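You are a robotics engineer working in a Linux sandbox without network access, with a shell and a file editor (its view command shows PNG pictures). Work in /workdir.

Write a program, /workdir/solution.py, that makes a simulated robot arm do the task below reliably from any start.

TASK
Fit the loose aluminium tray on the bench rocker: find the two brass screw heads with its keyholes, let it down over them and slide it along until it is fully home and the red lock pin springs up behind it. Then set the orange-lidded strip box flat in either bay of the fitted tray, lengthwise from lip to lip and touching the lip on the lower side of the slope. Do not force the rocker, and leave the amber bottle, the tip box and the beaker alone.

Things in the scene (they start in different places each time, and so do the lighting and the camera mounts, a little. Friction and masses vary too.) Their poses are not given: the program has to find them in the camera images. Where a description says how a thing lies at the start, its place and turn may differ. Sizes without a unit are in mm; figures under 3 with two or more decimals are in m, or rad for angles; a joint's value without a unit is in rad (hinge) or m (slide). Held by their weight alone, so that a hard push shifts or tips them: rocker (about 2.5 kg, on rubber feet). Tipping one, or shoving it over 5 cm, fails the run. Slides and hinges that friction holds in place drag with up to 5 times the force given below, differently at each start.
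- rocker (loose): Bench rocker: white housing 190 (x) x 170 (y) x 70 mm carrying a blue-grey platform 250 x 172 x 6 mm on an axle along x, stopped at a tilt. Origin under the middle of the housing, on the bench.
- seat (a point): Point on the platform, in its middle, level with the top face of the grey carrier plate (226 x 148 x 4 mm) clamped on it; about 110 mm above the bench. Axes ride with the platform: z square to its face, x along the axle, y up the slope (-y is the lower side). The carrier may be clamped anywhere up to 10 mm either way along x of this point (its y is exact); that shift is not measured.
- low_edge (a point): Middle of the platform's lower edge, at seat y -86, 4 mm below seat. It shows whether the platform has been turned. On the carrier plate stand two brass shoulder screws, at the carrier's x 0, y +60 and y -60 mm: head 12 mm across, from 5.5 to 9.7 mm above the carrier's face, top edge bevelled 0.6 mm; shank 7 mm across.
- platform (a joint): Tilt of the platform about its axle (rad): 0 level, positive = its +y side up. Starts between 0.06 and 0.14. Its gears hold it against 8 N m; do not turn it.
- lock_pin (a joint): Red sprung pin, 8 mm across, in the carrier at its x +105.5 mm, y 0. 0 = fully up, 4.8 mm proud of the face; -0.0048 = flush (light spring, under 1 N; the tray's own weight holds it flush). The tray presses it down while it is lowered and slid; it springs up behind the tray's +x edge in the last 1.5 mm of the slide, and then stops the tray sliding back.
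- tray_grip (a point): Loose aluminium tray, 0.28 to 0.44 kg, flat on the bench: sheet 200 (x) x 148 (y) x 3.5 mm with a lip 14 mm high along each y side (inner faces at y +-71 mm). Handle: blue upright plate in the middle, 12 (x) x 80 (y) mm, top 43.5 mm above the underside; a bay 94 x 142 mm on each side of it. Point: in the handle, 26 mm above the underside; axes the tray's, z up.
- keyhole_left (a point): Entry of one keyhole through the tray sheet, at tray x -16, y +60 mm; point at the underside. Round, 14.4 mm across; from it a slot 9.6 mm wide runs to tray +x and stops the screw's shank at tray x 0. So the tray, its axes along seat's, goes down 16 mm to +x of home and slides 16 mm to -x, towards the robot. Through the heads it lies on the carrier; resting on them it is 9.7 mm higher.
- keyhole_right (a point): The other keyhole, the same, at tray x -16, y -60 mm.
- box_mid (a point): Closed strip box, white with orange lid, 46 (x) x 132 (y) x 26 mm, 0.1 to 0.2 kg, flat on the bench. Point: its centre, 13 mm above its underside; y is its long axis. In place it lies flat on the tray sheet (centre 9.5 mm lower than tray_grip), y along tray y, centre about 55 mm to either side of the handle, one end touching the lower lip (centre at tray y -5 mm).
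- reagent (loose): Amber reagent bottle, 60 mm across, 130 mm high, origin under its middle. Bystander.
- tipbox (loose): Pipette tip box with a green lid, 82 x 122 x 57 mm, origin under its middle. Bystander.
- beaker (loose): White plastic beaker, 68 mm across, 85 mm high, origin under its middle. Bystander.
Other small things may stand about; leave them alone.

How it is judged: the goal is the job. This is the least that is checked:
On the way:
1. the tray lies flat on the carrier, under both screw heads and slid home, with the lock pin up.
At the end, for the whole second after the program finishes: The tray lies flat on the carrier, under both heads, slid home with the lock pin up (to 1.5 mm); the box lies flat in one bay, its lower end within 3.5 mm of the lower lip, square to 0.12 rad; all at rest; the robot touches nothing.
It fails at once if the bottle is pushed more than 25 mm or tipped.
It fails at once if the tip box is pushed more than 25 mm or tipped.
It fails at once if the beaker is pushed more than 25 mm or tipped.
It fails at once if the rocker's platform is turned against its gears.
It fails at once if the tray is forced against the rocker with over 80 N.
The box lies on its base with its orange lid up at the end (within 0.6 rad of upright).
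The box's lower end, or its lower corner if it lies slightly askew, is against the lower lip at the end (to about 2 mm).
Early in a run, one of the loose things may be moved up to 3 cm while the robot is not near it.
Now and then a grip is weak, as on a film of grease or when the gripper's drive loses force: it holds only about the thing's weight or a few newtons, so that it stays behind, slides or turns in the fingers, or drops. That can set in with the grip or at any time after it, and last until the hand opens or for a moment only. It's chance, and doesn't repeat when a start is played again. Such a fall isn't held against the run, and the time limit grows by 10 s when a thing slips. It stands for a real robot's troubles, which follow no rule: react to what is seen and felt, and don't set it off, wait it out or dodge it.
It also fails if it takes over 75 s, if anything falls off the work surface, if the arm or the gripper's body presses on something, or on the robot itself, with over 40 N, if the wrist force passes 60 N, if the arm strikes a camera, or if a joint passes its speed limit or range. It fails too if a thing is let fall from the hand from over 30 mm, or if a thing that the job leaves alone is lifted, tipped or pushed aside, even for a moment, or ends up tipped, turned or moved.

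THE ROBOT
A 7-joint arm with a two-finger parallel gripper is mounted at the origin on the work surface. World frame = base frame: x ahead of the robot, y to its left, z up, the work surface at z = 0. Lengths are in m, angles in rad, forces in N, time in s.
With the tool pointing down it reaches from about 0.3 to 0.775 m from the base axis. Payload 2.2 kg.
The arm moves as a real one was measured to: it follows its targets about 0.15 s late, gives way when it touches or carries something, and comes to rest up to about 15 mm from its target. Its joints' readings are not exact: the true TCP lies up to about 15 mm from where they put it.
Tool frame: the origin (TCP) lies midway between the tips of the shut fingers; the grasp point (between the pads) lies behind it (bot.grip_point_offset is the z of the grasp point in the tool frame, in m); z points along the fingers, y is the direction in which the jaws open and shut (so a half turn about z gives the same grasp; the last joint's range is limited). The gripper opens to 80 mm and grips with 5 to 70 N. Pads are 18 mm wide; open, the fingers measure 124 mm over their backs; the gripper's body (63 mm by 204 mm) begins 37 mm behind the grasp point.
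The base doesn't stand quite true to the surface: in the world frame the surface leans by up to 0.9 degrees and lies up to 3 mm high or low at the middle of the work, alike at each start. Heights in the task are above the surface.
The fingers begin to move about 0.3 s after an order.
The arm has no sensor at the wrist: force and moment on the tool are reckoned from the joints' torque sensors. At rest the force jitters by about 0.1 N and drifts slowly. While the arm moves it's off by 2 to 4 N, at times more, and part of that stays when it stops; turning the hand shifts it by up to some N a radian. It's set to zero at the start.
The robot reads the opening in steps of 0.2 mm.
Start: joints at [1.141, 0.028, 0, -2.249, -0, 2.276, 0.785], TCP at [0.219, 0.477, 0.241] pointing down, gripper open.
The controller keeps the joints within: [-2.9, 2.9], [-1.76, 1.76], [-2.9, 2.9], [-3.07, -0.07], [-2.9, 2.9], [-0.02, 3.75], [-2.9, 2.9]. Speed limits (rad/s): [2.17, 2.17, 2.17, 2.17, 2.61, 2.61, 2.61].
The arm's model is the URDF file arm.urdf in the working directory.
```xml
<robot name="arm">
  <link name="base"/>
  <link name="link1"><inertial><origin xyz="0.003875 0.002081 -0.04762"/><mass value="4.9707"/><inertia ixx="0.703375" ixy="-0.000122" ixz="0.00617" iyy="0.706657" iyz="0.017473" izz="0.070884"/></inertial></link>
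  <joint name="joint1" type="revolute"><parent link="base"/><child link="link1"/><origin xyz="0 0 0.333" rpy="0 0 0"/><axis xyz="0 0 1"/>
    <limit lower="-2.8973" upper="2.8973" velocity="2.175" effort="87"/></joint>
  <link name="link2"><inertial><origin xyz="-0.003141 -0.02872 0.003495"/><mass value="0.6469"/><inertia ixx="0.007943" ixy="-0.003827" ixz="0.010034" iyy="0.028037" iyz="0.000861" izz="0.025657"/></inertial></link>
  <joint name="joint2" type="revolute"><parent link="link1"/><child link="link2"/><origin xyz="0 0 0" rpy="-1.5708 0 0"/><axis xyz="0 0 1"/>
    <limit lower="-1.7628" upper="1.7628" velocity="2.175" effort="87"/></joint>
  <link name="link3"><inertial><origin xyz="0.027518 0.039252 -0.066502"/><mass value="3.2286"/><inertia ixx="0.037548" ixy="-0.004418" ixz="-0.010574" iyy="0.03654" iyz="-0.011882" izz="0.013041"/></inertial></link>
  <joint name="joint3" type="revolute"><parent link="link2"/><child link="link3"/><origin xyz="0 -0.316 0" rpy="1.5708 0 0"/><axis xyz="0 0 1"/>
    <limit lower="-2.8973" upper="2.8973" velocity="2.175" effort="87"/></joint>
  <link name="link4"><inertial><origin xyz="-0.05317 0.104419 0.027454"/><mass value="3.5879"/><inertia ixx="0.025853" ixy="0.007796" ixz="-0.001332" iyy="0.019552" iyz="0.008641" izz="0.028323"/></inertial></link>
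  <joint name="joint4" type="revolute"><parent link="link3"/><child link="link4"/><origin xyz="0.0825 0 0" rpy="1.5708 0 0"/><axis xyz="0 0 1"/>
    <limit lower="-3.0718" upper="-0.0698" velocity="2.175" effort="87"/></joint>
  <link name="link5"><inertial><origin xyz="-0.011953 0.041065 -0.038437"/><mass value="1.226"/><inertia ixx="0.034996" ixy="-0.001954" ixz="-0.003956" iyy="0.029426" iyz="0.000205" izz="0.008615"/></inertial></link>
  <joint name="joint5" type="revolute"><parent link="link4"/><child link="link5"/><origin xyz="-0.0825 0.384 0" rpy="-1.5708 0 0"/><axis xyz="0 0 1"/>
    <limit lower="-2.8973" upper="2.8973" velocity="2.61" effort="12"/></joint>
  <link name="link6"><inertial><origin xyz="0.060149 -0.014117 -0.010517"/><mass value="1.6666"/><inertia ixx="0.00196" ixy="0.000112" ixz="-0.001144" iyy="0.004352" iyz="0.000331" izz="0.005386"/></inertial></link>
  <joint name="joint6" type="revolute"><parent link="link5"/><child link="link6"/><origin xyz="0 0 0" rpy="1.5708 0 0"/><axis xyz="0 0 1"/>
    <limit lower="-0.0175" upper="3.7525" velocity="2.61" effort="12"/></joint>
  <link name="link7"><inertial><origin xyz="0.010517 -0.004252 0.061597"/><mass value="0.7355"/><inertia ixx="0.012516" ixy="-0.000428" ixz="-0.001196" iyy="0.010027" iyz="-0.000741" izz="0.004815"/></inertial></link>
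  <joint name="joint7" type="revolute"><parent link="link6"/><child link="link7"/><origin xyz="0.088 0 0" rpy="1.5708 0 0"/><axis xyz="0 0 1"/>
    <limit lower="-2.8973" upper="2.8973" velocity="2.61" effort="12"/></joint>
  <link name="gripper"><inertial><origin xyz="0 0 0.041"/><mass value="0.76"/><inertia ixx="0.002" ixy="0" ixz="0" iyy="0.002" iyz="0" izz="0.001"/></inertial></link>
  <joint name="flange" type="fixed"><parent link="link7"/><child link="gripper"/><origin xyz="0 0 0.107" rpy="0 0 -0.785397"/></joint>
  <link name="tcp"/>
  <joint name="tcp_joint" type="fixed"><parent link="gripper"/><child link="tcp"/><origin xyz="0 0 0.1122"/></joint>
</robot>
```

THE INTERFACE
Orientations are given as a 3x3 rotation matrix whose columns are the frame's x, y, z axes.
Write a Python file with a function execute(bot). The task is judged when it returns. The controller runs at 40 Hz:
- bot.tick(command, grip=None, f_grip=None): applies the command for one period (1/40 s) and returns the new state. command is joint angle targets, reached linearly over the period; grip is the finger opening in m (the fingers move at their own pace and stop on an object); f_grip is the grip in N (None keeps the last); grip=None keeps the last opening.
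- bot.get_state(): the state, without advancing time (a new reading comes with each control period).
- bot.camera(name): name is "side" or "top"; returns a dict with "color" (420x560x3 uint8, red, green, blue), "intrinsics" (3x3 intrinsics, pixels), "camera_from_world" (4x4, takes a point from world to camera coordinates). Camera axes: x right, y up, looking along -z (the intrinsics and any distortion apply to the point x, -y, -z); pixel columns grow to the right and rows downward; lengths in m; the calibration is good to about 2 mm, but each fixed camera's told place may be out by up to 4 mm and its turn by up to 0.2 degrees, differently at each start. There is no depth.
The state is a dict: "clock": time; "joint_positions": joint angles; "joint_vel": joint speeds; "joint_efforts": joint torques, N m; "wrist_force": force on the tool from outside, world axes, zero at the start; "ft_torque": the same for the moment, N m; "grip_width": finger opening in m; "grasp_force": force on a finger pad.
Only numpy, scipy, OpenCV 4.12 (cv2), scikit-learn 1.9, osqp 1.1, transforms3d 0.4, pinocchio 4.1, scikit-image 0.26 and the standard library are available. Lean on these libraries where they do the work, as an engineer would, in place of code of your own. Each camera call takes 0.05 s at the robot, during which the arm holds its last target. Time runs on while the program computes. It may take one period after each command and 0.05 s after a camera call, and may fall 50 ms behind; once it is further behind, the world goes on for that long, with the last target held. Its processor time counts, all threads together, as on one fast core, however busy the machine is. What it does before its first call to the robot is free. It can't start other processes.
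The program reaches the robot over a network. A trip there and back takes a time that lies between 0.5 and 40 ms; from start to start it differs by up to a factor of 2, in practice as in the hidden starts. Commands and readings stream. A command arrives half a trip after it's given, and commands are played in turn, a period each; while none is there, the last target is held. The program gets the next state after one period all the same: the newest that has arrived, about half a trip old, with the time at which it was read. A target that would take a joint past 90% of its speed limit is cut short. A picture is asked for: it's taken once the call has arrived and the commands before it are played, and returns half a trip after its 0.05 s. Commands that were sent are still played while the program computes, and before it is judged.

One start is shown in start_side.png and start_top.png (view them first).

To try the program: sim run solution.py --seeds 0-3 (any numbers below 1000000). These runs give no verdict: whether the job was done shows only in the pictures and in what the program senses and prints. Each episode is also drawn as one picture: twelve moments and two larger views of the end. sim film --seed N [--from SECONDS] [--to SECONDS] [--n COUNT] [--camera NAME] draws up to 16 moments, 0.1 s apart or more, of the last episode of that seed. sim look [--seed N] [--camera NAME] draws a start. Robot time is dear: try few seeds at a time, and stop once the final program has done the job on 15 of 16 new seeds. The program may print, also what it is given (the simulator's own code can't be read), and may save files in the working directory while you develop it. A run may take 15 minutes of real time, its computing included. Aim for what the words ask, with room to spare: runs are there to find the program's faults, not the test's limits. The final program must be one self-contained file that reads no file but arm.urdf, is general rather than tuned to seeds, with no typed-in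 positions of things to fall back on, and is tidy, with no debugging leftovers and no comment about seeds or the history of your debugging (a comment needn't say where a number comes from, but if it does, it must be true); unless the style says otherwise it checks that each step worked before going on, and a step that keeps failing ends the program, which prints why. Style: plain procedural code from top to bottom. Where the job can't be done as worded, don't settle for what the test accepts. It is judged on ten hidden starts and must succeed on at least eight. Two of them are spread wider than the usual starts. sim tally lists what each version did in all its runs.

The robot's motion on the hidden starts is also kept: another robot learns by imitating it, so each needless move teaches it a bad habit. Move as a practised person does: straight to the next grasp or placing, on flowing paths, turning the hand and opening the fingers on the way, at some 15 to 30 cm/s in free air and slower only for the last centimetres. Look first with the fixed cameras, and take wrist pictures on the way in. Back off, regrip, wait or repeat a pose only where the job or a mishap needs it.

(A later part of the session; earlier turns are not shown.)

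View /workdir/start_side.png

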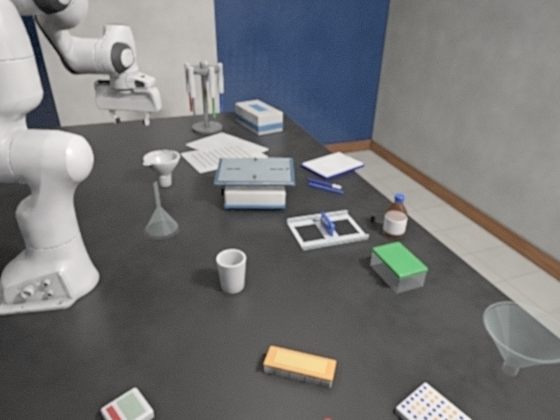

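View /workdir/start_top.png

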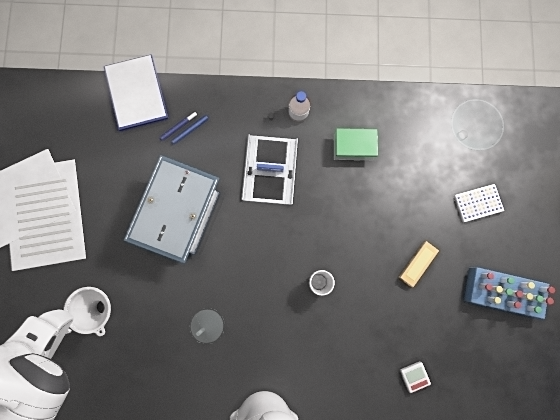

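```bash
cd /workdir; cat -n solution.py | sed -n 1,430p
```

```bash
cd /workdir; cat -n solution.py | sed -n 430,830p; cat dev/run.py dev/show.py; sim tally
```

```text
     1	"""Fit the tray on the rocker, then set the strip box in it against the lower lip.
     2	
     3	Poses are 4x4 matrices in the world frame. The origin of a part is under its middle;
     4	that of the carrier is in the middle of its top face. The hand frame lies at the grasp
     5	point, x along the jaws' travel and z up the fingers, so it is upright when a part is.
     6	"""
     7	from itertools import product
     8	from types import SimpleNamespace as Record
     9	
    10	import cv2
    11	import numpy as np
    12	import pinocchio as pin
    13	from numpy.linalg import inv, norm
    14	from scipy import fft
    15	
    16	MM = 0.001
    17	DT = 0.025
    18	TRIES = 4
    19	
    20	
    21	class Mishap(Exception):
    22	    """A step did not work; the message says why."""
    23	
    24	
    25	# ---------------------------------------------------------------- geometry
    26	
    27	def pose(xyz=(0, 0, 0), roll=0.0, pitch=0.0, yaw=0.0):
    28	    return pin.SE3(pin.rpy.rpyToMatrix(roll, pitch, yaw), np.array(xyz, float)).homogeneous
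    29	
    30	
    31	def apply(T, points):
    32	    return points @ T[:3, :3].T + T[:3, 3]
    33	
    34	
    35	def heading(T):
    36	    return np.arctan2(T[1, 0], T[0, 0])
    37	
    38	
    39	def at_height(T, z):
    40	    return pose((0, 0, z - T[2, 3])) @ T
    41	
    42	
    43	def seen_from(frame, T):
    44	    """Position and rotation vector of T in the given frame."""
    45	    local = inv(frame) @ T
    46	    return np.r_[local[:3, 3], pin.log3(local[:3, :3])]
    47	
    48	
    49	HALF_TURN = pose(yaw=np.pi)
    50	BENCH = pose((0.53, 0, -0.003), roll=0.005, pitch=-0.0095)  # the surface, as measured
    51	SEAT_HEIGHT = 110 * MM
    52	SHEET = 3.5 * MM
    53	SLIDE = 16 * MM
    54	BAY = 60 * MM  # from the handle to the box's middle: leaves room for a finger to open between them
    55	
    56	
    57	# ---------------------------------------------------------------- what the parts look like
    58	
    59	LIGHT, ORANGE, GREEN, BLUE = np.float32([(1 / 3, 1 / 3, 1 / 3), (2, 0, -2), (-1, 2, -1), (-1, -1, 2)])
    60	GAMMA = {"top": 1.0, "side": 2.6}  # undoes the bleeding of bright faces over their edges
    61	
    62	
    63	def line(a, b, z, tone, ridge=False, only="", piece=14):
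    64	    """A line from a to b (mm) in short pieces: an edge with more of `tone` on its left,
    65	    or a thin ridge of `tone`. `only` names the one camera that sees it well."""
    66	    a, b = np.r_[a, z] * MM, np.r_[b, z] * MM
    67	    n = max(1, round(norm(b - a) / (piece * MM)))
    68	    return [(a + (k + 0.5) / n * (b - a), (b - a) / (2 * n), tone, ridge, only) for k in range(n)]
    69	
    70	
    71	def rectangle(x0, x1, y0, y1, z, tone):
    72	    return (line((x0 + 3, y0), (x1 - 3, y0), z, tone) + line((x1, y0 + 3), (x1, y1 - 3), z, tone)
    73	            + line((x1 - 3, y1), (x0 + 3, y1), z, tone) + line((x0, y1 - 3), (x0, y0 + 3), z, tone))
    74	
    75	
    76	def circle(radius, z, tone):
    77	    corners = [(radius * np.cos(a), radius * np.sin(a)) for a in np.linspace(0, 2 * np.pi, 25)]
    78	    return sum((line(a, b, z, tone) for a, b in zip(corners, corners[1:])), [])
    79	
    80	
    81	def model(pieces, skirt=0):
    82	    """`skirt`: how far (mm) the colour runs down the sides, which shows where they face a camera."""
    83	    mid, half, tone, ridge, only = map(np.array, zip(*pieces))
    84	    return Record(mid=mid, half=half, tone=tone, ridge=ridge, only=only, skirt=skirt * MM, grey=tone[0].sum() != 0)
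    85	
    86	
    87	TRAY = model(rectangle(20, 89, -44, 44, 3.5, -LIGHT) + rectangle(-89, -20, -44, 44, 3.5, -LIGHT))  # its two mats
    88	TRAY.only = np.where(abs(TRAY.mid[:, 0]) < 21 * MM, "top", "")  # from the side the handle is in the way
    89	BOX = model(rectangle(-23, 23, -66, 66, 26, ORANGE), skirt=7)
    90	TIPBOX = model(rectangle(-41, 41, -61, 61, 57, GREEN))
    91	BEAKER = model(circle(35, 85, LIGHT) + circle(28, 85, -LIGHT))
    92	BOTTLE = model(circle(16, 130, BLUE))
    93	CARRIER = model(
    94	    # outline of the plate
    95	    line((113, -70), (113, 70), -1, LIGHT) + line((-113, 70), (-113, -70), -1, LIGHT)
    96	    + line((-110, -74), (110, -74), -1, LIGHT, only="top") + line((110, 74), (-110, 74), 0, LIGHT, only="top")
    97	    # bright rails along the platform, and its far edge
    98	    + line((-110, -81), (110, -81), -4, LIGHT, ridge=True)
    99	    + line((-110, 81), (110, 81), -4, LIGHT, ridge=True, only="top")
   100	    + line((110, 85.5), (-110, 85.5), -4, LIGHT, only="side")
   101	    # dark clamping slots
   102	    + sum((line((x, 0), (x + 14, 0), 0, -LIGHT, ridge=True, only="side", piece=3.5)
   103	           + line((x, -4), (x + 14, -4), 0, -LIGHT, only="top") + line((x + 14, 4), (x, 4), 0, -LIGHT, only="top")
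   104	           for x in (-91, -63, 49, 77)), []))
   105	
   106	
   107	# ---------------------------------------------------------------- vision
   108	
   109	def look(arm, names=("top", "side")):
   110	    views = []
   111	    for name in names:
   112	        shot = arm.bot.camera(name)
   113	        arm.state = arm.bot.get_state()
   114	        curve = 255 * (np.arange(256, dtype=np.float32) / 255) ** GAMMA[name]
   115	        views.append(Record(name=name, colour=np.float32(shot["color"]), light=cv2.LUT(shot["color"], curve),
   116	                            P=shot["intrinsics"] @ np.diag([1, -1, -1]) @ shot["camera_from_world"][:3],
   117	                            eye=inv(shot["camera_from_world"])[:3, 3], arm=arm_balls(arm.state["joint_positions"])))
   118	    return views
   119	
   120	
   121	def behind_arm(view, points):
   122	    rays, balls = points - view.eye, view.arm[:, :3] - view.eye
   123	    length = norm(rays, axis=1)[:, None]
   124	    nearest = (rays @ balls.T / length).clip(0, length)
   125	    return ((balls ** 2).sum(1) + nearest * (nearest - 2 * rays @ balls.T / length) < view.arm[:, 3] ** 2).any(1)
   126	
   127	
   128	def project(view, points):
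   129	    h = points @ view.P[:, :3].T + view.P[:, 3]
   130	    return h[..., :2] / h[..., 2:]
   131	
   132	
   133	def sample(image, pixels):
   134	    grid = pixels.reshape(len(pixels), -1, 2).astype(np.float32)
   135	    found = cv2.remap(image, grid, None, cv2.INTER_CUBIC, borderMode=cv2.BORDER_REPLICATE)
   136	    return found.reshape(pixels.shape[:-1] + (3,))
   137	
   138	
   139	def search(shape, views, plane, size, yaws):
   140	    """Slide and turn the shape's edges over an area (m) centred on `plane`.
   141	    Returns the pose that matches best, good to a few mm, and its score (1 at most)."""
   142	    cell = 4 * MM
   143	    rows, cols = (fft.next_fast_len(round(s / cell)) for s in size)
   144	    x0, y0 = -cell * (rows // 2), -cell * (cols // 2)
   145	    edges = ~shape.ridge & (shape.only != "side")
   146	    tone, z = shape.tone[0], shape.mid[0, 2]
   147	    along = np.linspace(-0.75, 0.75, 4)[:, None, None]
   148	    points = (shape.mid[edges] + along * shape.half[edges]) @ [1, 1j, 0] / cell
   149	    normals = shape.half[edges] @ [1j, -1, 0] * (shape.tone[edges] @ tone)
   150	    normals = normals / abs(normals) / points.size
   151	
   152	    slope = 0
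   153	    for view in views:
   154	        H = view.P @ plane @ [[0, cell, x0], [cell, 0, y0], [0, 0, z], [0, 0, 1]]
   155	        flat = cv2.warpPerspective(view.colour, H, (cols, rows), flags=cv2.INTER_LINEAR | cv2.WARP_INVERSE_MAP,
   156	                                   borderMode=cv2.BORDER_REPLICATE) @ tone
   157	        g = (cv2.Sobel(flat, -1, 0, 1) + 1j * cv2.Sobel(flat, -1, 1, 0)) / 8
   158	        slope = slope + g / np.hypot(abs(g), 12) / len(views)
   159	    spectrum = fft.fft2(slope)
   160	
   161	    best = None, -1
   162	    for yaw in yaws:
   163	        turn = np.exp(1j * yaw)
   164	        stencil, at = np.zeros_like(slope), np.round(points * turn)
   165	        np.add.at(stencil, (at.real.astype(int), at.imag.astype(int)), np.broadcast_to(normals * turn, at.shape))
   166	        score = fft.ifft2(spectrum * fft.fft2(stencil).conj()).real
   167	        i, j = np.unravel_index(score.argmax(), score.shape)
   168	        if score[i, j] > best[1]:
   169	            best = plane @ pose((x0 + i * cell, y0 + j * cell, 0), yaw=yaw), score[i, j]
   170	    return best
   171	
   172	
   173	def measure(shape, T, view, shift, reach):
   174	    """Look across each piece of the shape for its edge or ridge, up to `reach` pixels away.
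   175	    Returns the pieces' places, their normals in the picture and how a move in the world
   176	    shifts them along these, then the offsets found and their weights."""
   177	    use = (shape.only == "") | (shape.only == view.name)
   178	    X = apply(T, shape.mid[use])
   179	    half = shape.half[use] @ T[:3, :3].T
   180	    X[np.cross(half, view.eye - X)[:, 2] < 0] -= shape.skirt * T[:3, 2]
   181	    u = project(view, X)
   182	    along = project(view, X + half) - u
   183	    normal = along[:, ::-1] * [1, -1] / norm(along, axis=1)[:, None]
   184	    rate = normal @ view.P[:2, :3] - (normal * u).sum(1)[:, None] * view.P[2, :3]
   185	    rate /= (X @ view.P[2, :3] + view.P[2, 3])[:, None]
   186	
   187	    s = np.arange(-reach - 1.75, reach + 1.8, 0.25)
   188	    pixels = ((u + shift)[:, None, None] + normal[:, None, None] * s[:, None, None]
   189	              + along[:, None, None] * np.linspace(-0.8, 0.8, 5)[:, None])
   190	    f = np.einsum("nsac,nc->ns", sample(view.light if shape.grey else view.colour, pixels), shape.tone[use]) / 5
   191	    response = np.where(shape.ridge[use, None], 2 * f[:, 6:-6] - f[:, 12:] - f[:, :-12], f[:, 9:-3] - f[:, 3:-9])
   192	    a, b, c, s = response[:, :-2], response[:, 1:-1], response[:, 2:], s[7:-7]
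   193	    merit = ((b > a) & (b >= c) & (b > 0)) * b * np.exp(-(s / reach) ** 2)
   194	    i = np.arange(len(X)), merit.argmax(1)
   195	    offset = s[i[1]] + 0.125 * (a[i] - c[i]) / np.minimum(a[i] - 2 * b[i] + c[i], -1e-6)
   196	    weight = (merit[i] > 0) * b[i] ** 2 / (b[i] ** 2 + 30 ** 2)
   197	    seen = ~behind_arm(view, X)
   198	    return X[seen], normal[seen], rate[seen], offset[seen], weight[seen]
   199	
   200	
   201	def fit(shape, guess, views, spread, shifts=None):
   202	    """Refine a pose on the shape's edges. `spread` says how far the guess may be out, in level
   203	    axes along its heading (3 lengths, 3 angles). The error in each camera's mounting shows
   204	    as a small shift of its picture; these are estimated too unless `shifts` gives them.
   205	    Returns the pose, the share of the unhidden pieces that agree with it, and the shifts."""
   206	    level = pose(guess[:3, 3], yaw=heading(guess))
   207	    start = np.array([shifts[view.name] if shifts else (0, 0) for view in views])
   208	    prior = np.r_[spread, [1e-3 if shifts else 1.2] * start.size] ** -2.0
   209	    blur = 0.35 if shape.grey else 0.6  # pixels; the cameras resolve colour less well than light
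   210	    T, x = guess, np.zeros(len(prior))
   211	    for reach in (4, 3, 2.5, 2, 2):
   212	        blocks = []
   213	        for k, view in enumerate(views):
   214	            X, normal, rate, offset, weight = measure(shape, T, view, start[k] + x[6 + 2 * k:8 + 2 * k], reach)
   215	            blocks.append(np.c_[rate @ level[:3, :3], np.cross(X - T[:3, 3], rate) @ level[:3, :3],
   216	                                np.kron(np.eye(len(views))[k], normal), offset, weight])
   217	        table = np.vstack(blocks)
   218	        A, offset, weight = table[:, :-2], table[:, -2], table[:, -1]
   219	        dx = np.zeros_like(x)
   220	        for scale in np.array([4, 2, 1, 1]) * blur * reach:
   221	            w = weight / (1 + ((offset - A @ dx) / scale) ** 2) ** 2 / blur ** 2
   222	            dx = np.linalg.solve(A.T @ (w[:, None] * A) + np.diag(prior), A.T @ (w * offset) - prior * x)
   223	        x += dx
   224	        T = level @ pin.SE3(pin.exp3(x[3:6]), x[:3]).homogeneous @ inv(level) @ guess
   225	    share = np.sum((weight > 0.3) & (abs(offset - A @ dx) < 2 * blur)) / max(len(A), len(shape.mid) / 2)
   226	    return T, share, dict(zip((view.name for view in views), start + x[6:].reshape(-1, 2)))
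   227	
   228	
   229	WHOLE_BENCH = (0.85, 1.2)
   230	ANY_YAW = np.radians(np.arange(-90, 90, 5))
   231	SMALL_YAW = np.radians(np.arange(-20, 21, 4))
   232	
   233	# Spreads for fit(): of a thing that can only slide and turn, of one in the hand,
   234	# of one that lies about flat, and of one that may lie any way.
   235	LYING = (0.02, 0.02, 1e-4, 1e-4, 1e-4, 0.1)
   236	HELD = (0.003, 0.004, 0.002, 0.002, 0.001, 0.002)
   237	FLAT = (0.02, 0.02, 0.003, 0.01, 0.01, 0.1)
   238	FREE = (0.02, 0.02, 0.02, 0.05, 0.05, 0.1)
   239	
   240	
   241	def best(fits):
   242	    return max(fits, key=lambda found: found[1])
   243	
   244	
   245	def find_seat(views):
   246	    """The carrier's pose, and the picture shifts that make both cameras agree about it."""
   247	    rough, _ = search(CARRIER, views[:1], BENCH @ pose((0, 0, SEAT_HEIGHT)), WHOLE_BENCH, ANY_YAW)
   248	    seat, share, shifts = fit(CARRIER, rough @ pose(roll=0.1), views, (0.02, 0.02, 1e-4, 0.04, 1e-4, 0.1))
   249	    if share < 0.5:
   250	        raise Mishap("the rocker's carrier is not to be seen")
   251	    return seat, shifts
   252	
   253	
   254	def follow(shape, last, views, spread, shifts, slack=0.045):
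   255	    """Find a thing again that has moved by up to `slack` in its own plane from the pose `last`."""
   256	    rough, _ = search(shape, views, last, 2 * (abs(shape.mid[:, :2]).max(0) + slack + 0.01), SMALL_YAW)
   257	    return best(fit(shape, guess, views, spread, shifts)[:2] for guess in (last, rough))
   258	
   259	
   260	def find_on_bench(shape, views):
   261	    rough, _ = search(shape, views, BENCH, WHOLE_BENCH, ANY_YAW)
   262	    return fit(shape, rough, views, LYING)
   263	
   264	
   265	def find_patch(views, tone, near):
   266	    """Middle of the patch of colour nearest to a point, where the two cameras' sightings of it meet."""
   267	    sightings = []
   268	    for view in views:
   269	        _, _, sizes, middles = cv2.connectedComponentsWithStats((view.colour @ tone > 55).astype(np.uint8))
   270	        sightings.append(middles[1:][sizes[1:, cv2.CC_STAT_AREA] > 20])
   271	    points = []
   272	    for a, b in product(*sightings):
   273	        point = cv2.triangulatePoints(views[0].P, views[1].P, a, b)[:, 0]
   274	        point = point[:3] / point[3]
   275	        if norm(project(views[1], point) - b) < 5 and -0.01 < point[2] < 0.22:
   276	            points.append(point)
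   277	    return min(points, key=lambda point: norm((point - near)[:2]), default=None)
   278	
   279	
   280	def find_on_rocker(part, scene, views):
   281	    rough, _ = search(part.shape, views, scene.seat @ pose((0, 0, SHEET)), (0.45, 0.4), ANY_YAW)
   282	    return fit(part.shape, rough, views, part.resting, scene.shifts)
   283	
   284	
   285	def find_tilted(part, scene, views, near):
   286	    """Find a part that has fallen on or against something, by trying all tilts about its patch of colour."""
   287	    patch, fits = find_patch(views, part.tone, near), []
   288	    if patch is not None:
   289	        tilts = [np.array([a, b, 0]) for a, b in product(np.linspace(-1, 1, 11), repeat=2) if np.hypot(a, b) < 1.05]
   290	        planes = [pin.SE3(pin.exp3(tilt), patch).homogeneous @ pose((0, 0, -0.028)) for tilt in tilts]
   291	        size = [2 * abs(part.shape.mid[:, :2]).max() + 0.07] * 2
   292	        rough = [search(part.shape, views, plane, size, ANY_YAW[::2]) for plane in planes]
   293	        fits = [fit(part.shape, T, views, FREE, scene.shifts) for T, _ in sorted(rough, key=lambda r: -r[1])[:6]]
   294	    return [found for found in fits if apply(inv(BENCH) @ found[0], part.shape.mid * [1, 1, 0])[:, 2].min() > -6 * MM]
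   295	
   296	
   297	def turn_keyholes_back(tray, views):
   298	    """The mats look the same after a half turn; the keyholes' entries tell the two ways apart."""
   299	    entries = np.array([(-16 + dx, y + dy, 3.5) for y in (-60, 60) for dx in (-3, 0, 3) for dy in (-3, 0, 3)]) * MM
   300	    light = [(sample(views[0].light, project(views[0], apply(T, entries))) @ LIGHT).mean() for T in (tray, tray @ HALF_TURN)]
   301	    return tray if light[0] < light[1] else tray @ HALF_TURN
   302	
   303	
   304	def outline(T, *rings):
   305	    return apply(T, model(sum(rings, [])).mid)
   306	
   307	
   308	def find_bystanders(views):
   309	    """Points on the outside of the things that the hand must keep clear of."""
   310	    tipbox, beaker, bottle = (search(shape, views[:1], BENCH, WHOLE_BENCH, yaws)[0]
   311	                              for shape, yaws in ((TIPBOX, ANY_YAW[::2]), (BEAKER, [0]), (BOTTLE, [0])))
   312	    tipbox = fit(TIPBOX, tipbox, views[:1], LYING)[0]
   313	    return np.vstack([outline(tipbox, *(rectangle(-41, 41, -61, 61, z, GREEN) for z in (30, 57))),
   314	                      outline(beaker, *(circle(34, z, LIGHT) for z in (30, 60, 85))),
   315	                      outline(bottle, *(circle(30, z, BLUE) for z in (30, 65, 100, 130)))])
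   316	
   317	
   318	# ---------------------------------------------------------------- arm
   319	
   320	ARM = pin.buildModelFromUrdf("arm.urdf")
   321	FLANGE = ARM.getFrameId("gripper")
   322	HAND = ARM.addFrame(pin.Frame(
   323	    "hand", ARM.frames[FLANGE].parentJoint,
   324	    ARM.frames[FLANGE].placement * pin.SE3(np.array([[0.0, 1, 0], [1, 0, 0], [0, 0, -1]]), np.array([0, 0, 0.1034])),
   325	    pin.OP_FRAME))
   326	ARM_DATA = ARM.createData()
   327	
   328	# The arm's own traits, as measured: true angle less reading, the springs and dampers by
   329	# which it follows its targets (at the joints and at the flange), its joint friction and
   330	# steady pull (N m), and the weight (N) by which the empty hand sags.
   331	READING_ERROR = np.array([4.2, 8.6, 0.6, -4.7, 11.6, 1.1, 9.8]) / 1000
   332	JOINT_SPRING, FLANGE_SPRING = np.diag([40, 30, 50, 25, 35, 25, 10]), np.diag([750] * 3 + [15] * 3)
   333	JOINT_DAMPER, FLANGE_DAMPER = np.diag([4, 6, 5, 5, 3, 2, 1]), np.diag([37] * 3 + [2] * 3)
   334	FRICTION = np.array([0.78, 1.3, 0.7, 0.97, 0.77, 0.87, 0.5])
   335	PULL = np.array([0, -0.3, 0, -0.26, -0.03, -0.26, 0.09])
   336	SAG = 2.7
   337	
   338	EASE = np.hanning(23)[1:-1] / np.hanning(23).sum()  # rounds off starts, stops and corners
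   339	FAST, DOWN, SLOW, CREEP = 0.28, 0.18, 0.06, 0.025
   340	TURN_RATE = 1.3
   341	GRIP = 60
   342	BUMP = 18
   343	
   344	
   345	def hand_pose(q):
   346	    pin.framesForwardKinematics(ARM, ARM_DATA, q + READING_ERROR)
   347	    return ARM_DATA.oMf[HAND].homogeneous
   348	
   349	
   350	def arm_balls(q):
   351	    """Balls (centre, radius) that about cover the arm, to tell what it hides."""
   352	    hand_pose(q)
   353	    rods = [(7, (-0.055, -0.055, 0.145), (0.055, 0.055, 0.145), 0.031), (7, (0, 0, -0.03), (0, 0, 0.08), 0.052),
   354	            (7, (0.03, 0.03, 0.07), (0.042, 0.042, 0.075), 0.038), (6, (0, 0, -0.01), (0.08, 0, 0), 0.06),
   355	            (5, (0, -0.022, 0), (0, 0.085, -0.005), 0.06), (5, (0, 0.08, -0.05), (0, 0.03, -0.2), 0.045),
   356	            (5, (0, 0, -0.22), (0, 0, -0.36), 0.065), (4, (0, 0, -0.055), (0, 0, 0.055), 0.07),
   357	            (3, (0, 0, -0.25), (0.03, 0, -0.03), 0.075)]
   358	    return np.vstack([np.c_[apply(ARM_DATA.oMi[joint].homogeneous, np.linspace(a, b, 5)), [radius] * 5]
   359	                      for joint, a, b, radius in rods])
   360	
   361	
   362	def jacobian(q, frame=HAND):
   363	    return pin.computeFrameJacobian(ARM, ARM_DATA, q + READING_ERROR, frame, pin.LOCAL_WORLD_ALIGNED).copy()
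   364	
   365	
   366	def solve_joints(T, q):
   367	    """Joint angles near q for a hand pose, leaving the elbow upright (joint 3 still)."""
   368	    for _ in range(3):
   369	        now, J = hand_pose(q), jacobian(q)
   370	        J[:, 2] = 0
   371	        error = np.r_[T[:3, 3] - now[:3, 3], pin.log3(T[:3, :3] @ now[:3, :3].T)]
   372	        q = q + J.T @ np.linalg.solve(J @ J.T + 1e-4 * np.eye(6), error)
   373	    return q
   374	
   375	
   376	def last_joint(T):
   377	    """About the angle of the last joint for a hand pose."""
   378	    return (np.arctan2(T[1, 3], T[0, 3]) - np.pi / 4 - heading(T) + np.pi) % (2 * np.pi) - np.pi
   379	
   380	
   381	def coordinates(T):
   382	    """Position, roll, pitch and yaw, the yaw counted so that a path keeps within the last joint's range."""
   383	    roll, pitch, _ = pin.rpy.matrixToRpy(T[:3, :3])
   384	    return np.r_[T[:3, 3], roll, pitch, np.arctan2(T[1, 3], T[0, 3]) - np.pi / 4 - last_joint(T)]
   385	
   386	
   387	def start_arm(bot):
   388	    state = bot.get_state()
   389	    q = state["joint_positions"]
   390	    return Record(bot=bot, state=state, plan=[q] * 8, goal=hand_pose(q), trail=[coordinates(hand_pose(q))] * len(EASE),
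   391	                  lag=np.zeros(3), bias=PULL.copy(), drag=np.zeros(7), touching=False,
   392	                  opening=0.08, part=None)
   393	
   394	
   395	def hand(arm):
   396	    return hand_pose(arm.state["joint_positions"])
   397	
   398	
   399	def path_end(arm):
   400	    return pose(arm.trail[-1][:3], *arm.trail[-1][3:])
   401	
   402	
   403	def step(arm, point=None):
   404	    """One control period towards a new point of the path (None: no further). The target sent is
   405	    offset by what the arm's springs need to overcome inertia, damping, friction and load."""
   406	    arm.trail = arm.trail[1:] + [arm.trail[-1] if point is None else point]
   407	    eased = EASE @ arm.trail
   408	    arm.goal = pose(eased[:3], *eased[3:])
   409	    q = solve_joints(arm.goal, arm.plan[-1])
   410	    plan = arm.plan = arm.plan[1:] + [q]
   411	    J, Jf = jacobian(q), jacobian(q, FLANGE)
   412	    spring, damper = JOINT_SPRING + Jf.T @ FLANGE_SPRING @ Jf, JOINT_DAMPER + Jf.T @ FLANGE_DAMPER @ Jf
   413	
   414	    reading = arm.state["joint_positions"]
   415	    error = plan[-5] - reading  # the arm is four periods behind the plan
   416	    arm.lag = J[:3] @ error
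   417	    if not arm.touching:
   418	        speed = norm(J[:3] @ (q - plan[0])) / (7 * DT)
   419	        arm.bias += 2 * DT * spring @ error / (1 + (speed / 0.02) ** 2)
   420	    arm.drag += 0.5 * (0.9 * FRICTION * np.tanh((q - reading) / 0.0008) - arm.drag)
   421	    torque = (pin.crba(ARM, ARM_DATA, q) @ (q - 2 * plan[-2] + plan[-3]) / DT ** 2 + damper @ (q - plan[-3]) / (2 * DT)
   422	              + arm.bias + arm.drag + J[2] * (SAG + (arm.part.weight if arm.part else 0)))
   423	    arm.state = arm.bot.tick(plan[-2] + np.linalg.solve(spring, torque), grip=arm.opening, f_grip=GRIP)
   424	
   425	    if arm.part and arm.state["grip_width"] < arm.part.width - 5 * MM:
   426	        name, arm.part = arm.part.name, None
   427	        raise Mishap(f"the {name} slipped out of the fingers")
   428	    if norm(arm.state["wrist_force"]) > BUMP and not arm.touching:
   429	        arm.touching, arm.plan = True, [arm.state["joint_positions"]] * len(plan)
   430	        stop(arm, hand(arm))
```

```text
   430	        stop(arm, hand(arm))
   431	        raise Mishap("the hand met something unexpected")
   432	
   433	
   434	def move(arm, T, speed, until=None):
   435	    """Lead the path straight on to T; the arm follows and flows into the next move.
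   436	    Stops short, and returns True, if `until()` comes true."""
   437	    start, end = arm.trail[-1], coordinates(T)
   438	    time = max(norm(end[:3] - start[:3]) / speed, norm(end[3:] - start[3:]) / TURN_RATE)
   439	    for point in np.linspace(start, end, int(time / DT) + 2)[1:]:
   440	        step(arm, point)
   441	        if until and until():
   442	            return True
   443	    return False
   444	
   445	
   446	def wait(arm, time, until=None):
   447	    for _ in range(round(time / DT)):
   448	        step(arm)
   449	        if until and until():
   450	            return True
   451	    return False
   452	
   453	
   454	def arrive(arm, tolerance=1 * MM):
   455	    """Let the arm come to the end of its path."""
   456	    wait(arm, (len(EASE) + 1) * DT)
   457	    wait(arm, 0.6, lambda: norm(arm.lag) < tolerance)
   458	
   459	
   460	def stop(arm, T=None):
   461	    """End a slow move at once, where the plan has got to or at T."""
   462	    arm.trail = [coordinates(arm.goal if T is None else T)] * len(EASE)
   463	
   464	
   465	def push(arm, direction, distance, give):
   466	    """Creep on until something holds the hand `give` back from its plan. True if something did."""
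   467	    def blocked():
   468	        return (arm.goal[:3, 3] - hand(arm)[:3, 3]) @ direction > give and arm.lag @ direction > give - 2 * MM
   469	
   470	    arm.touching = True
   471	    hit = move(arm, pose(distance * direction) @ path_end(arm), CREEP, blocked) or wait(arm, 0.7, blocked)
   472	    stop(arm)
   473	    return hit
   474	
   475	
   476	def ease_off(arm, direction, give):
   477	    """Cut the push along a direction down to `give`."""
   478	    excess = (arm.goal[:3, 3] - hand(arm)[:3, 3]) @ direction - give
   479	    return pose(-excess * direction) @ arm.goal
   480	
   481	
   482	# ---------------------------------------------------------------- grasping
   483	
   484	TRAY_PART = Record(name="tray", shape=TRAY, tone=BLUE, width=12 * MM, weight=3.5, opening=0.062, height=29 * MM,
   485	                   shifts=[0], leans=[0.1], ends=[np.eye(4)], resting=FREE, slipping=(*HELD[:3], 0.05, *HELD[4:]))
   486	BOX_PART = Record(name="box", shape=BOX, tone=ORANGE, width=46 * MM, weight=1.5, opening=0.066, height=18 * MM,
   487	                  shifts=np.arange(0, 51, 10) * MM, leans=[0.1, 0.3, 0.5], ends=[np.eye(4), HALF_TURN],
   488	                  resting=FLAT, slipping=HELD)
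   489	
   490	
   491	def clearance(T, opening, points):
   492	    """Least distance from the gripper's body and fingers at T to the points."""
   493	    local = apply(inv(T), points)
   494	    blocks = [((0, 0, 0.087), (0.104, 0.032, 0.05)), ((0, 0, 0.014), (opening / 2 + 0.022, 0.011, 0.023))]
   495	    outside = [abs(local - centre) - half for centre, half in blocks]
   496	    return min((norm(d.clip(0), axis=1) + d.max(1).clip(None, 0)).min() for d in outside)
   497	
   498	
   499	def choose_grasp(arm, scene, part, where, goal):
   500	    """Choose a grasp clear of the other things, as central as may be and with little turning.
   501	    The hand leans against the slope of the goal, so that it hides less of the part from above there.
   502	    Returns the hand's pose for closing, its opening, and the grasp in the part's frame."""
   503	    obstacles = np.vstack([scene.bystanders, outline(scene.seat, rectangle(-135, 135, -86, 86, -7, LIGHT))])
   504	    options = []
   505	    for end, flip, shift, lean, aside in product(part.ends, (np.eye(4), HALF_TURN), part.shifts, part.leans,
   506	                                                 (0, -7 * MM, 7 * MM)):
   507	        if lean > 0.1 and shift < 35 * MM:
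   508	            continue  # the gripper's body would meet the tray's handle
   509	        grasp = pose((0, shift, part.height), roll=-lean) @ flip
   510	        pick, opening = where @ end @ pose((aside, 0, 0)) @ grasp, part.opening + 2 * abs(aside)
   511	        turns = np.array([last_joint(T) for T in (arm.goal, pick, goal @ grasp)])
   512	        if abs(turns[1:]).max() > 2.7:
   513	            continue
   514	        room = clearance(pick, opening, obstacles)
   515	        cost = (max(0, 14 * MM - room) / MM + shift / (15 * MM) + abs(aside) / (3 * MM) + 8 * lean
   516	                + 0.3 * abs(np.diff(turns)).sum() + 0.2 * abs(turns[2]))
   517	        options.append((cost, room, pick, opening, grasp))
   518	    if not options or max(option[1] for option in options) < -5 * MM:
   519	        raise Mishap(f"there is no way for the hand to get at the {part.name}")
   520	    return min(options, key=lambda option: option[0])[2:]
   521	
   522	
   523	def above(T, where, height):
   524	    """The pose T moved off along the z axis of `where`."""
   525	    return pose(height * where[:3, 2]) @ T
   526	
   527	
   528	def reach_over(arm, T):
   529	    """Go across to T, keeping above the rocker and the bottle on the way."""
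   530	    if norm((T - path_end(arm))[:2, 3]) > 0.08:
   531	        rise(arm, 0.18)
   532	    move(arm, T, FAST)
   533	
   534	
   535	def close_on(arm, pick, where, speed):
   536	    """Come down the last stretch, the fingers starting to shut as the hand gets there."""
   537	    move(arm, above(pick, where, 15 * MM), speed)
   538	    move(arm, pick, SLOW)
   539	    wait(arm, 0.25)
   540	    arm.opening = 0.0
   541	    wait(arm, 0.35)
   542	
   543	
   544	def confirm_grip(arm, part):
   545	    arm.touching = True
   546	    wait(arm, 1.0, lambda: arm.state["grasp_force"] > GRIP / 2)
   547	    arm.touching = False
   548	    if abs(arm.state["grip_width"] - part.width) > 3 * MM:
   549	        raise Mishap(f"the fingers did not close on the {part.name}")
   550	    arm.part = part
   551	
   552	
   553	def carry(arm, grasp, target, top):
   554	    """Lift the part straight up until its underside is at the height `top`, and take it over and down to target."""
   555	    start = arm.goal @ inv(grasp)
   556	    tilt = np.arccos(min(start[2, 2], 1))
   557	    top = max(top, start[2, 3] + 0.025 + 0.08 * tilt)
   558	    move(arm, pose((0, 0, 8 * MM + 0.08 * tilt)) @ arm.goal, 0.1)
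   559	    move(arm, pose((start[0, 3], start[1, 3], top), yaw=heading(start)) @ grasp, 0.22)
   560	    move(arm, at_height(target, top) @ grasp, 0.25)
   561	    move(arm, target @ grasp, 0.1)
   562	    arrive(arm, 1.5 * MM)
   563	
   564	
   565	def see_in_hand(arm, scene, grasp):
   566	    """Look how the part really sits in the fingers, and return that grasp."""
   567	    views = look(arm)
   568	    shape, expected = arm.part.shape, hand(arm) @ inv(grasp)
   569	    found, share, _ = fit(shape, expected, views, HELD, scene.shifts)
   570	    print(" firm", round(share, 2), (seen_from(expected, found) * 1000).round(1))
   571	    if share < 0.85:  # it may have slid or turned between the pads
   572	        pads = pose(grasp[:3, 3])
   573	        guesses = [expected @ pads @ pose((0, along, sink), roll=turn) @ inv(pads)
   574	                   for turn, along, sink in product((0, -0.15, 0.15, -0.3, 0.3), (0, -0.018, 0.018), (0, -0.012))]
   575	        slipped, other_share, _ = best(fit(shape, guess, views, arm.part.slipping, scene.shifts) for guess in guesses)
   576	        print(" slipped", round(other_share, 2), (seen_from(expected, slipped) * 1000).round(1))
   577	        if other_share > share + 0.12:
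   578	            found, share = slipped, other_share
   579	    if share < 0.5:
   580	        raise Mishap(f"the {arm.part.name} is not to be seen in the hand")
   581	    return inv(found) @ hand(arm)
   582	
   583	
   584	def let_go(arm, opening):
   585	    """Take the strain off the arm and order the fingers open."""
   586	    arm.opening, arm.part = opening, None
   587	    move(arm, hand(arm), 0.1)
   588	
   589	
   590	def rise(arm, z):
   591	    """Once the fingers are free, draw the hand straight up to the height z."""
   592	    wait(arm, 0.6, lambda: arm.state["grasp_force"] < 1)
   593	    arm.touching = False
   594	    move(arm, at_height(path_end(arm), max(z, path_end(arm)[2, 3])), DOWN)
   595	
   596	
   597	def find_again(arm, scene, part):
   598	    """After a mishap: set down what is still held, clear the view and find the part.
   599	    Returns its pose, the picture shifts there, and the pictures."""
   600	    stop_at = arm.goal[:3, 3]
   601	    if arm.part:
   602	        arm.part = None
   603	        push(arm, -BENCH[:3, 2], 0.05, 6 * MM)
   604	        let_go(arm, part.width + 7 * MM)
   605	    else:
   606	        arm.opening = max(arm.opening, part.width + 7 * MM)
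   607	    rise(arm, min(stop_at[2] + 0.07, 0.22) if stop_at[2] > 0.08 else 0.15)
   608	    arrive(arm, 5 * MM)
   609	    views = look(arm)
   610	    where, share, shifts = find_on_bench(part.shape, views)
   611	    print(" bench", round(share, 2), where[:3, 3].round(3))
   612	    if share < 0.8:
   613	        bearing = np.arctan2(stop_at[1], stop_at[0]) + 0.7
   614	        rise(arm, 0.22)
   615	        move(arm, pose((0.5 * np.cos(bearing), 0.5 * np.sin(bearing), 0.26), yaw=heading(arm.goal) + 0.35), FAST)
   616	        arrive(arm, 5 * MM)
   617	        views = look(arm)
   618	        where, share, shifts = best([find_on_bench(part.shape, views), find_on_rocker(part, scene, views)])
   619	        print(" flat", round(share, 2), seen_from(BENCH, where).round(3))
   620	        if share < 0.85:
   621	            where, share, shifts = best([(where, share + 0.1, shifts)] + find_tilted(part, scene, views, stop_at))
   622	            print(" any", round(share, 2), seen_from(BENCH, where).round(3))
   623	    if share < 0.7:
   624	        raise Mishap(f"the {part.name} is not to be seen lying the right way up")
   625	    return where, shifts, views
   626	
   627	
   628	# ---------------------------------------------------------------- the tray
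   629	
   630	def recheck_seat(scene, views):
   631	    seat, share = follow(CARRIER, scene.seat, views, LYING, scene.shifts)
   632	    change = seen_from(scene.seat, seat)
   633	    print(" seat", round(share, 2), (change * 1000).round(1))
   634	    if share > 0.45 and (norm(change[:3]) > 0.8 * MM or abs(change[5]) > 0.008):
   635	        scene.seat = seat
   636	
   637	
   638	def pick_tray(arm, scene):
   639	    pick, arm.opening, grasp = choose_grasp(arm, scene, TRAY_PART, scene.tray, scene.seat)
   640	    reach_over(arm, above(pick, scene.tray, 0.15))
   641	    move(arm, above(pick, scene.tray, 0.075), DOWN)
   642	    move(arm, above(pick, scene.tray, 0.042), 0.1)
   643	
   644	    # The tray or the rocker may have been moved since the first look.
   645	    tray, share = follow(TRAY, scene.tray, look(arm, ["side"]), LYING, scene.tray_shifts)
   646	    change = seen_from(scene.tray, tray)
   647	    print(" tray", round(share, 2), (change * 1000).round(1))
   648	    if share > 0.5 and (norm(change[:3]) > 2 * MM or abs(change[5]) > 0.02):
   649	        pick, scene.tray = tray @ inv(scene.tray) @ pick, tray
   650	        move(arm, above(pick, tray, 0.036), 0.1)
   651	    close_on(arm, pick, scene.tray, 0.1)
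   652	    recheck_seat(scene, look(arm))
   653	    confirm_grip(arm, TRAY_PART)
   654	    return grasp
   655	
   656	
   657	def is_down(scene, tray):
   658	    """Does the tray lie on the carrier with the screws in its keyholes?"""
   659	    x, y, z, _, _, yaw = seen_from(scene.seat, tray)
   660	    return -6 * MM < x < SLIDE + 4 * MM and abs(y) < 5 * MM and abs(z) < 4.5 * MM and abs(yaw) < 0.06
   661	
   662	
   663	def is_home(scene, tray):
   664	    """Home to 1 mm: the pin is then clear of the tray's edge."""
   665	    print(" home?", (seen_from(scene.seat, tray) * 1000).round(1))
   666	    return is_down(scene, tray) and seen_from(scene.seat, tray)[0] < 1 * MM
   667	
   668	
   669	def lower_over_heads(arm, scene, grasp):
   670	    """From just above the screws, let the keyholes down over the heads. If the tray lands on them,
   671	    lift it off and try a little to the side, first the way that their bevels pushed it."""
   672	    down = -scene.seat[:3, 2]
   673	    aims = [(0, 0), (0, 2), (0, -2), (2, 0), (-2, 0)]
   674	    for attempt in range(len(aims) + 1):
   675	        x, y = np.array(aims.pop(0)) * MM
   676	        move(arm, scene.seat @ pose((SLIDE + x, y, 18 * MM)) @ grasp, SLOW)
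   677	        move(arm, scene.seat @ pose((SLIDE + x, y, 9 * MM)) @ grasp, 0.018)
   678	        free = arm.state["wrist_force"]
   679	        push(arm, down, 19 * MM, 6 * MM)
   680	        felt = (arm.state["wrist_force"] - free) @ scene.seat[:3, :3]
   681	        print(" down", (seen_from(scene.seat, hand(arm) @ inv(grasp)) * 1000).round(1), felt.round(1))
   682	        if seen_from(scene.seat, hand(arm) @ inv(grasp))[2] < 4.5 * MM:
   683	            return
   684	        if attempt == 0 and norm(felt[:2]) > 1.5:
   685	            aims.insert(0, 1.5 * felt[:2] / norm(felt[:2]))
   686	        if not aims:
   687	            break
   688	        move(arm, above(hand(arm), scene.seat, 5 * MM), SLOW)
   689	        wait(arm, 0.2)
   690	        arm.touching = False
   691	    raise Mishap("the keyholes did not find the screw heads")
   692	
   693	
   694	def slide_home(arm, scene, grasp):
   695	    """Slide the tray against the ends of its slots, gently at first. Returns pictures that show it home."""
   696	    for press, give in ((2.5 * MM, 7.5 * MM), (4 * MM, 10 * MM), (6 * MM, 13 * MM)):
   697	        move(arm, ease_off(arm, -scene.seat[:3, 2], press), SLOW)
   698	        left = seen_from(scene.seat, arm.goal @ inv(grasp))[0]
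   699	        hit = push(arm, -scene.seat[:3, 0], max(left, -5 * MM) + give, give + 3 * MM)
   700	        print(" slid", hit, (seen_from(scene.seat, hand(arm) @ inv(grasp)) * 1000).round(1))
   701	        views = look(arm)
   702	        tray, share = follow(TRAY, scene.seat, views, FLAT, scene.shifts)
   703	        if share > 0.5 and is_home(scene, tray):
   704	            return views
   705	        if not is_down(scene, tray):
   706	            break
   707	    raise Mishap("the tray did not slide home")
   708	
   709	
   710	def fit_tray(arm, scene):
   711	    """Returns pictures taken with the tray home."""
   712	    for _ in range(TRIES):
   713	        try:
   714	            grasp = pick_tray(arm, scene)
   715	            if is_down(scene, scene.tray):
   716	                push(arm, -scene.seat[:3, 2], 8 * MM, 4 * MM)
   717	            else:
   718	                carry(arm, grasp, scene.seat @ pose((SLIDE, 0, 21 * MM)), scene.seat[2, 3] + 0.048)
   719	                grasp = see_in_hand(arm, scene, grasp)
   720	                lower_over_heads(arm, scene, grasp)
   721	            views = slide_home(arm, scene, grasp)
   722	            let_go(arm, BOX_PART.opening)
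   723	            return views
   724	        except Mishap as why:
   725	            print(f"{arm.state['clock']:.1f} s: {why}")
   726	        scene.tray, scene.tray_shifts, views = find_again(arm, scene, TRAY_PART)
   727	        scene.tray = turn_keyholes_back(scene.tray, views)
   728	        recheck_seat(scene, views)
   729	        if is_home(scene, scene.tray):
   730	            return views
   731	    raise Mishap("the tray could not be fitted")
   732	
   733	
   734	# ---------------------------------------------------------------- the box
   735	
   736	def see_fitted_tray(arm, scene):
   737	    """With the hand away, check that the tray is still home and take its exact place."""
   738	    tray, share, _ = fit(TRAY, scene.seat, look(arm, ["top"]), LYING, scene.shifts)
   739	    if share > 0.6 and is_home(scene, tray):
   740	        scene.tray = tray
   741	
   742	
   743	def is_placed(scene, box):
   744	    """The tray has 1.3 mm of play on the screws, and goes down the slope with the box."""
   745	    x, y, z, *_ = seen_from(scene.seat, box)
   746	    askew = np.arcsin(abs(box[:3, 1] @ scene.seat[:3, 0]))
   747	    print(" placed?", (seen_from(scene.seat, box) * 1000).round(1))
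   748	    return 29 * MM < abs(x) < 77 * MM and -10 * MM < y < -3.5 * MM and abs(z - SHEET) < 4 * MM and askew < 0.08
   749	
   750	
   751	def set_in_bay(arm, scene, bay, grasp):
   752	    """From just above the bay, let the box down between the lips and slide it against the lower one."""
   753	    move(arm, bay @ pose((0, -0.5 * MM, 20 * MM)) @ grasp, SLOW)
   754	    move(arm, bay @ pose((0, -0.5 * MM, 4 * MM)) @ grasp, 0.035)
   755	    push(arm, -bay[:3, 2], 14 * MM, 5 * MM)
   756	    print(" box down", (seen_from(bay, hand(arm) @ inv(grasp)) * 1000).round(1))
   757	    if seen_from(bay, hand(arm) @ inv(grasp))[2] > 5 * MM:
   758	        raise Mishap("the box came down on a lip")
   759	    move(arm, ease_off(arm, -bay[:3, 2], 0.5 * MM), SLOW)
   760	    hit = push(arm, -bay[:3, 1], 16 * MM, 5.5 * MM)
   761	    print(" box slid", hit, (seen_from(bay, hand(arm) @ inv(grasp)) * 1000).round(1))
   762	
   763	
   764	def place_box(arm, scene, views):
   765	    scene.tray, scene.bystanders = scene.seat, find_bystanders(views)
   766	    box, share, _ = find_on_bench(BOX, views)
   767	    if share < 0.4:
   768	        raise Mishap("the box is not to be seen")
   769	    # Of the two bays, the one nearer to the middle of the arm's reach.
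   770	    bay = min((pose((x, 0, SHEET)) for x in (-BAY, BAY)), key=lambda T: abs(norm((scene.seat @ T)[:2, 3]) - 0.5))
   771	    rise(arm, scene.seat[2, 3] + 0.085)
   772	    for _ in range(TRIES):
   773	        try:
   774	            pick, arm.opening, grasp = choose_grasp(arm, scene, BOX_PART, box, scene.tray @ bay)
   775	            print(" box grasp", seen_from(np.eye(4), grasp).round(3), arm.opening)
   776	            reach_over(arm, above(pick, box, 0.125))
   777	            close_on(arm, pick, box, DOWN)
   778	            see_fitted_tray(arm, scene)
   779	            confirm_grip(arm, BOX_PART)
   780	            carry(arm, grasp, scene.tray @ bay @ pose((0, 0, 25 * MM)), scene.seat[2, 3] + 0.065)
   781	            grasp = see_in_hand(arm, scene, grasp)
   782	            set_in_bay(arm, scene, scene.tray @ bay, grasp)
   783	            let_go(arm, BOX_PART.width + 7 * MM)
   784	            rise(arm, scene.seat[2, 3] + 0.095)
   785	            arrive(arm, 5 * MM)
   786	            box, share = follow(BOX, scene.tray @ bay @ pose((0, -5 * MM, 0)), look(arm), LYING, scene.shifts)
   787	            print(" end", share)
   788	            if share > 0.5 and is_placed(scene, box):
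   789	                return
   790	            raise Mishap("the box does not lie against the lower lip")
   791	        except Mishap as why:
   792	            print(f"{arm.state['clock']:.1f} s: {why}")
   793	        box, _, views = find_again(arm, scene, BOX_PART)
   794	        if is_placed(scene, box):
   795	            return
   796	    raise Mishap("the box could not be placed")
   797	
   798	
   799	def execute(bot):
   800	    arm = start_arm(bot)
   801	    try:
   802	        views = look(arm)
   803	        scene = Record(bystanders=find_bystanders(views))
   804	        scene.seat, scene.shifts = find_seat(views)
   805	        tray, share, scene.tray_shifts = find_on_bench(TRAY, views)
   806	        if share < 0.5:
   807	            raise Mishap("the tray is not to be seen")
   808	        scene.tray = turn_keyholes_back(tray, views)
   809	        views = fit_tray(arm, scene)
   810	        place_box(arm, scene, views)
   811	        print("Done: the tray is home and the box lies against its lower lip.")
   812	    except Mishap as why:
   813	        print(f"Stopped: {why}.")
import sys; sys.path[:0]=['/workdir/dev','/workdir']
import solution as S
from rec import Rec
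def execute(bot):
    bot=Rec(bot); orig=S.start_arm
    def sa(b):
        bot.arm=orig(b); return bot.arm
    S.start_arm=sa
    try: S.execute(bot)
    finally: S.start_arm=orig; bot.save('run')
import sys
from common import *; from plot import plot; from off import S; import motion as mo; mo.hand_pose=S.hand_pose
def curves(fn,t0=0,t1=1e9):
    L,P,N=pickle.load(open(fn,'rb')); L=[l for l in L if l['plan'] is not None]
    t=np.array([l['clock'] for l in L]); H=[mo.hand_pose(l['joint_positions']) for l in L]
    pl=[l['plan'] for l in L]; E=np.array([mo.gap(H[i],mo.hand_pose(pl[max(i-4,0)])) for i in range(len(L))])*1e3
    p=np.array([h[:3,3] for h in H]); v=np.linalg.norm(np.gradient(p,t,axis=0),axis=1); k=(t>=t0)&(t<=t1); g=lambda n:np.array([l[n] for l in L])[k]
    plot(t[k],[('pos err',E[k,:3].clip(-8,8)),('rot err',E[k,3:].clip(-30,30)),('speed,z',np.c_[v,p[:,2]][k]),('F',g('wrist_force')),('M',g('ft_torque')),('w mm, f',np.c_[g('grip_width')*1e3,g('grasp_force')])])
if __name__=='__main__': curves(sys.argv[1],*map(float,sys.argv[2:]))
version 1, dev/snap.py: 2 runs, on seeds 0-1; peak wrist force 0 N, highest fall 0 mm, largest shift of a thing to be left alone 0 mm
version 2, dev/snap.py: 38 runs, on seeds 2-39; peak wrist force 0 N, highest fall 0 mm, largest shift of a thing to be left alone 0 mm
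version 3, dev/ident.py: 1 runs, on seeds 3; peak wrist force 2 N, highest fall 0 mm, largest shift of a thing to be left alone 0 mm
version 4, dev/exp1.py: 3 runs, on seeds 3-5; peak wrist force 6 N, highest fall 0 mm, largest shift of a thing to be left alone 0 mm
version 5, dev/run.py: 20 runs, on seeds 3-16; peak wrist force 42 N, highest fall 7 mm, largest shift of a thing to be left alone 44 mm
version 6, dev/cal.py: 3 runs, on seeds 6-8; peak wrist force 5 N, highest fall 0 mm, largest shift of a thing to be left alone 0 mm
The program as it stands hasn't run.
```

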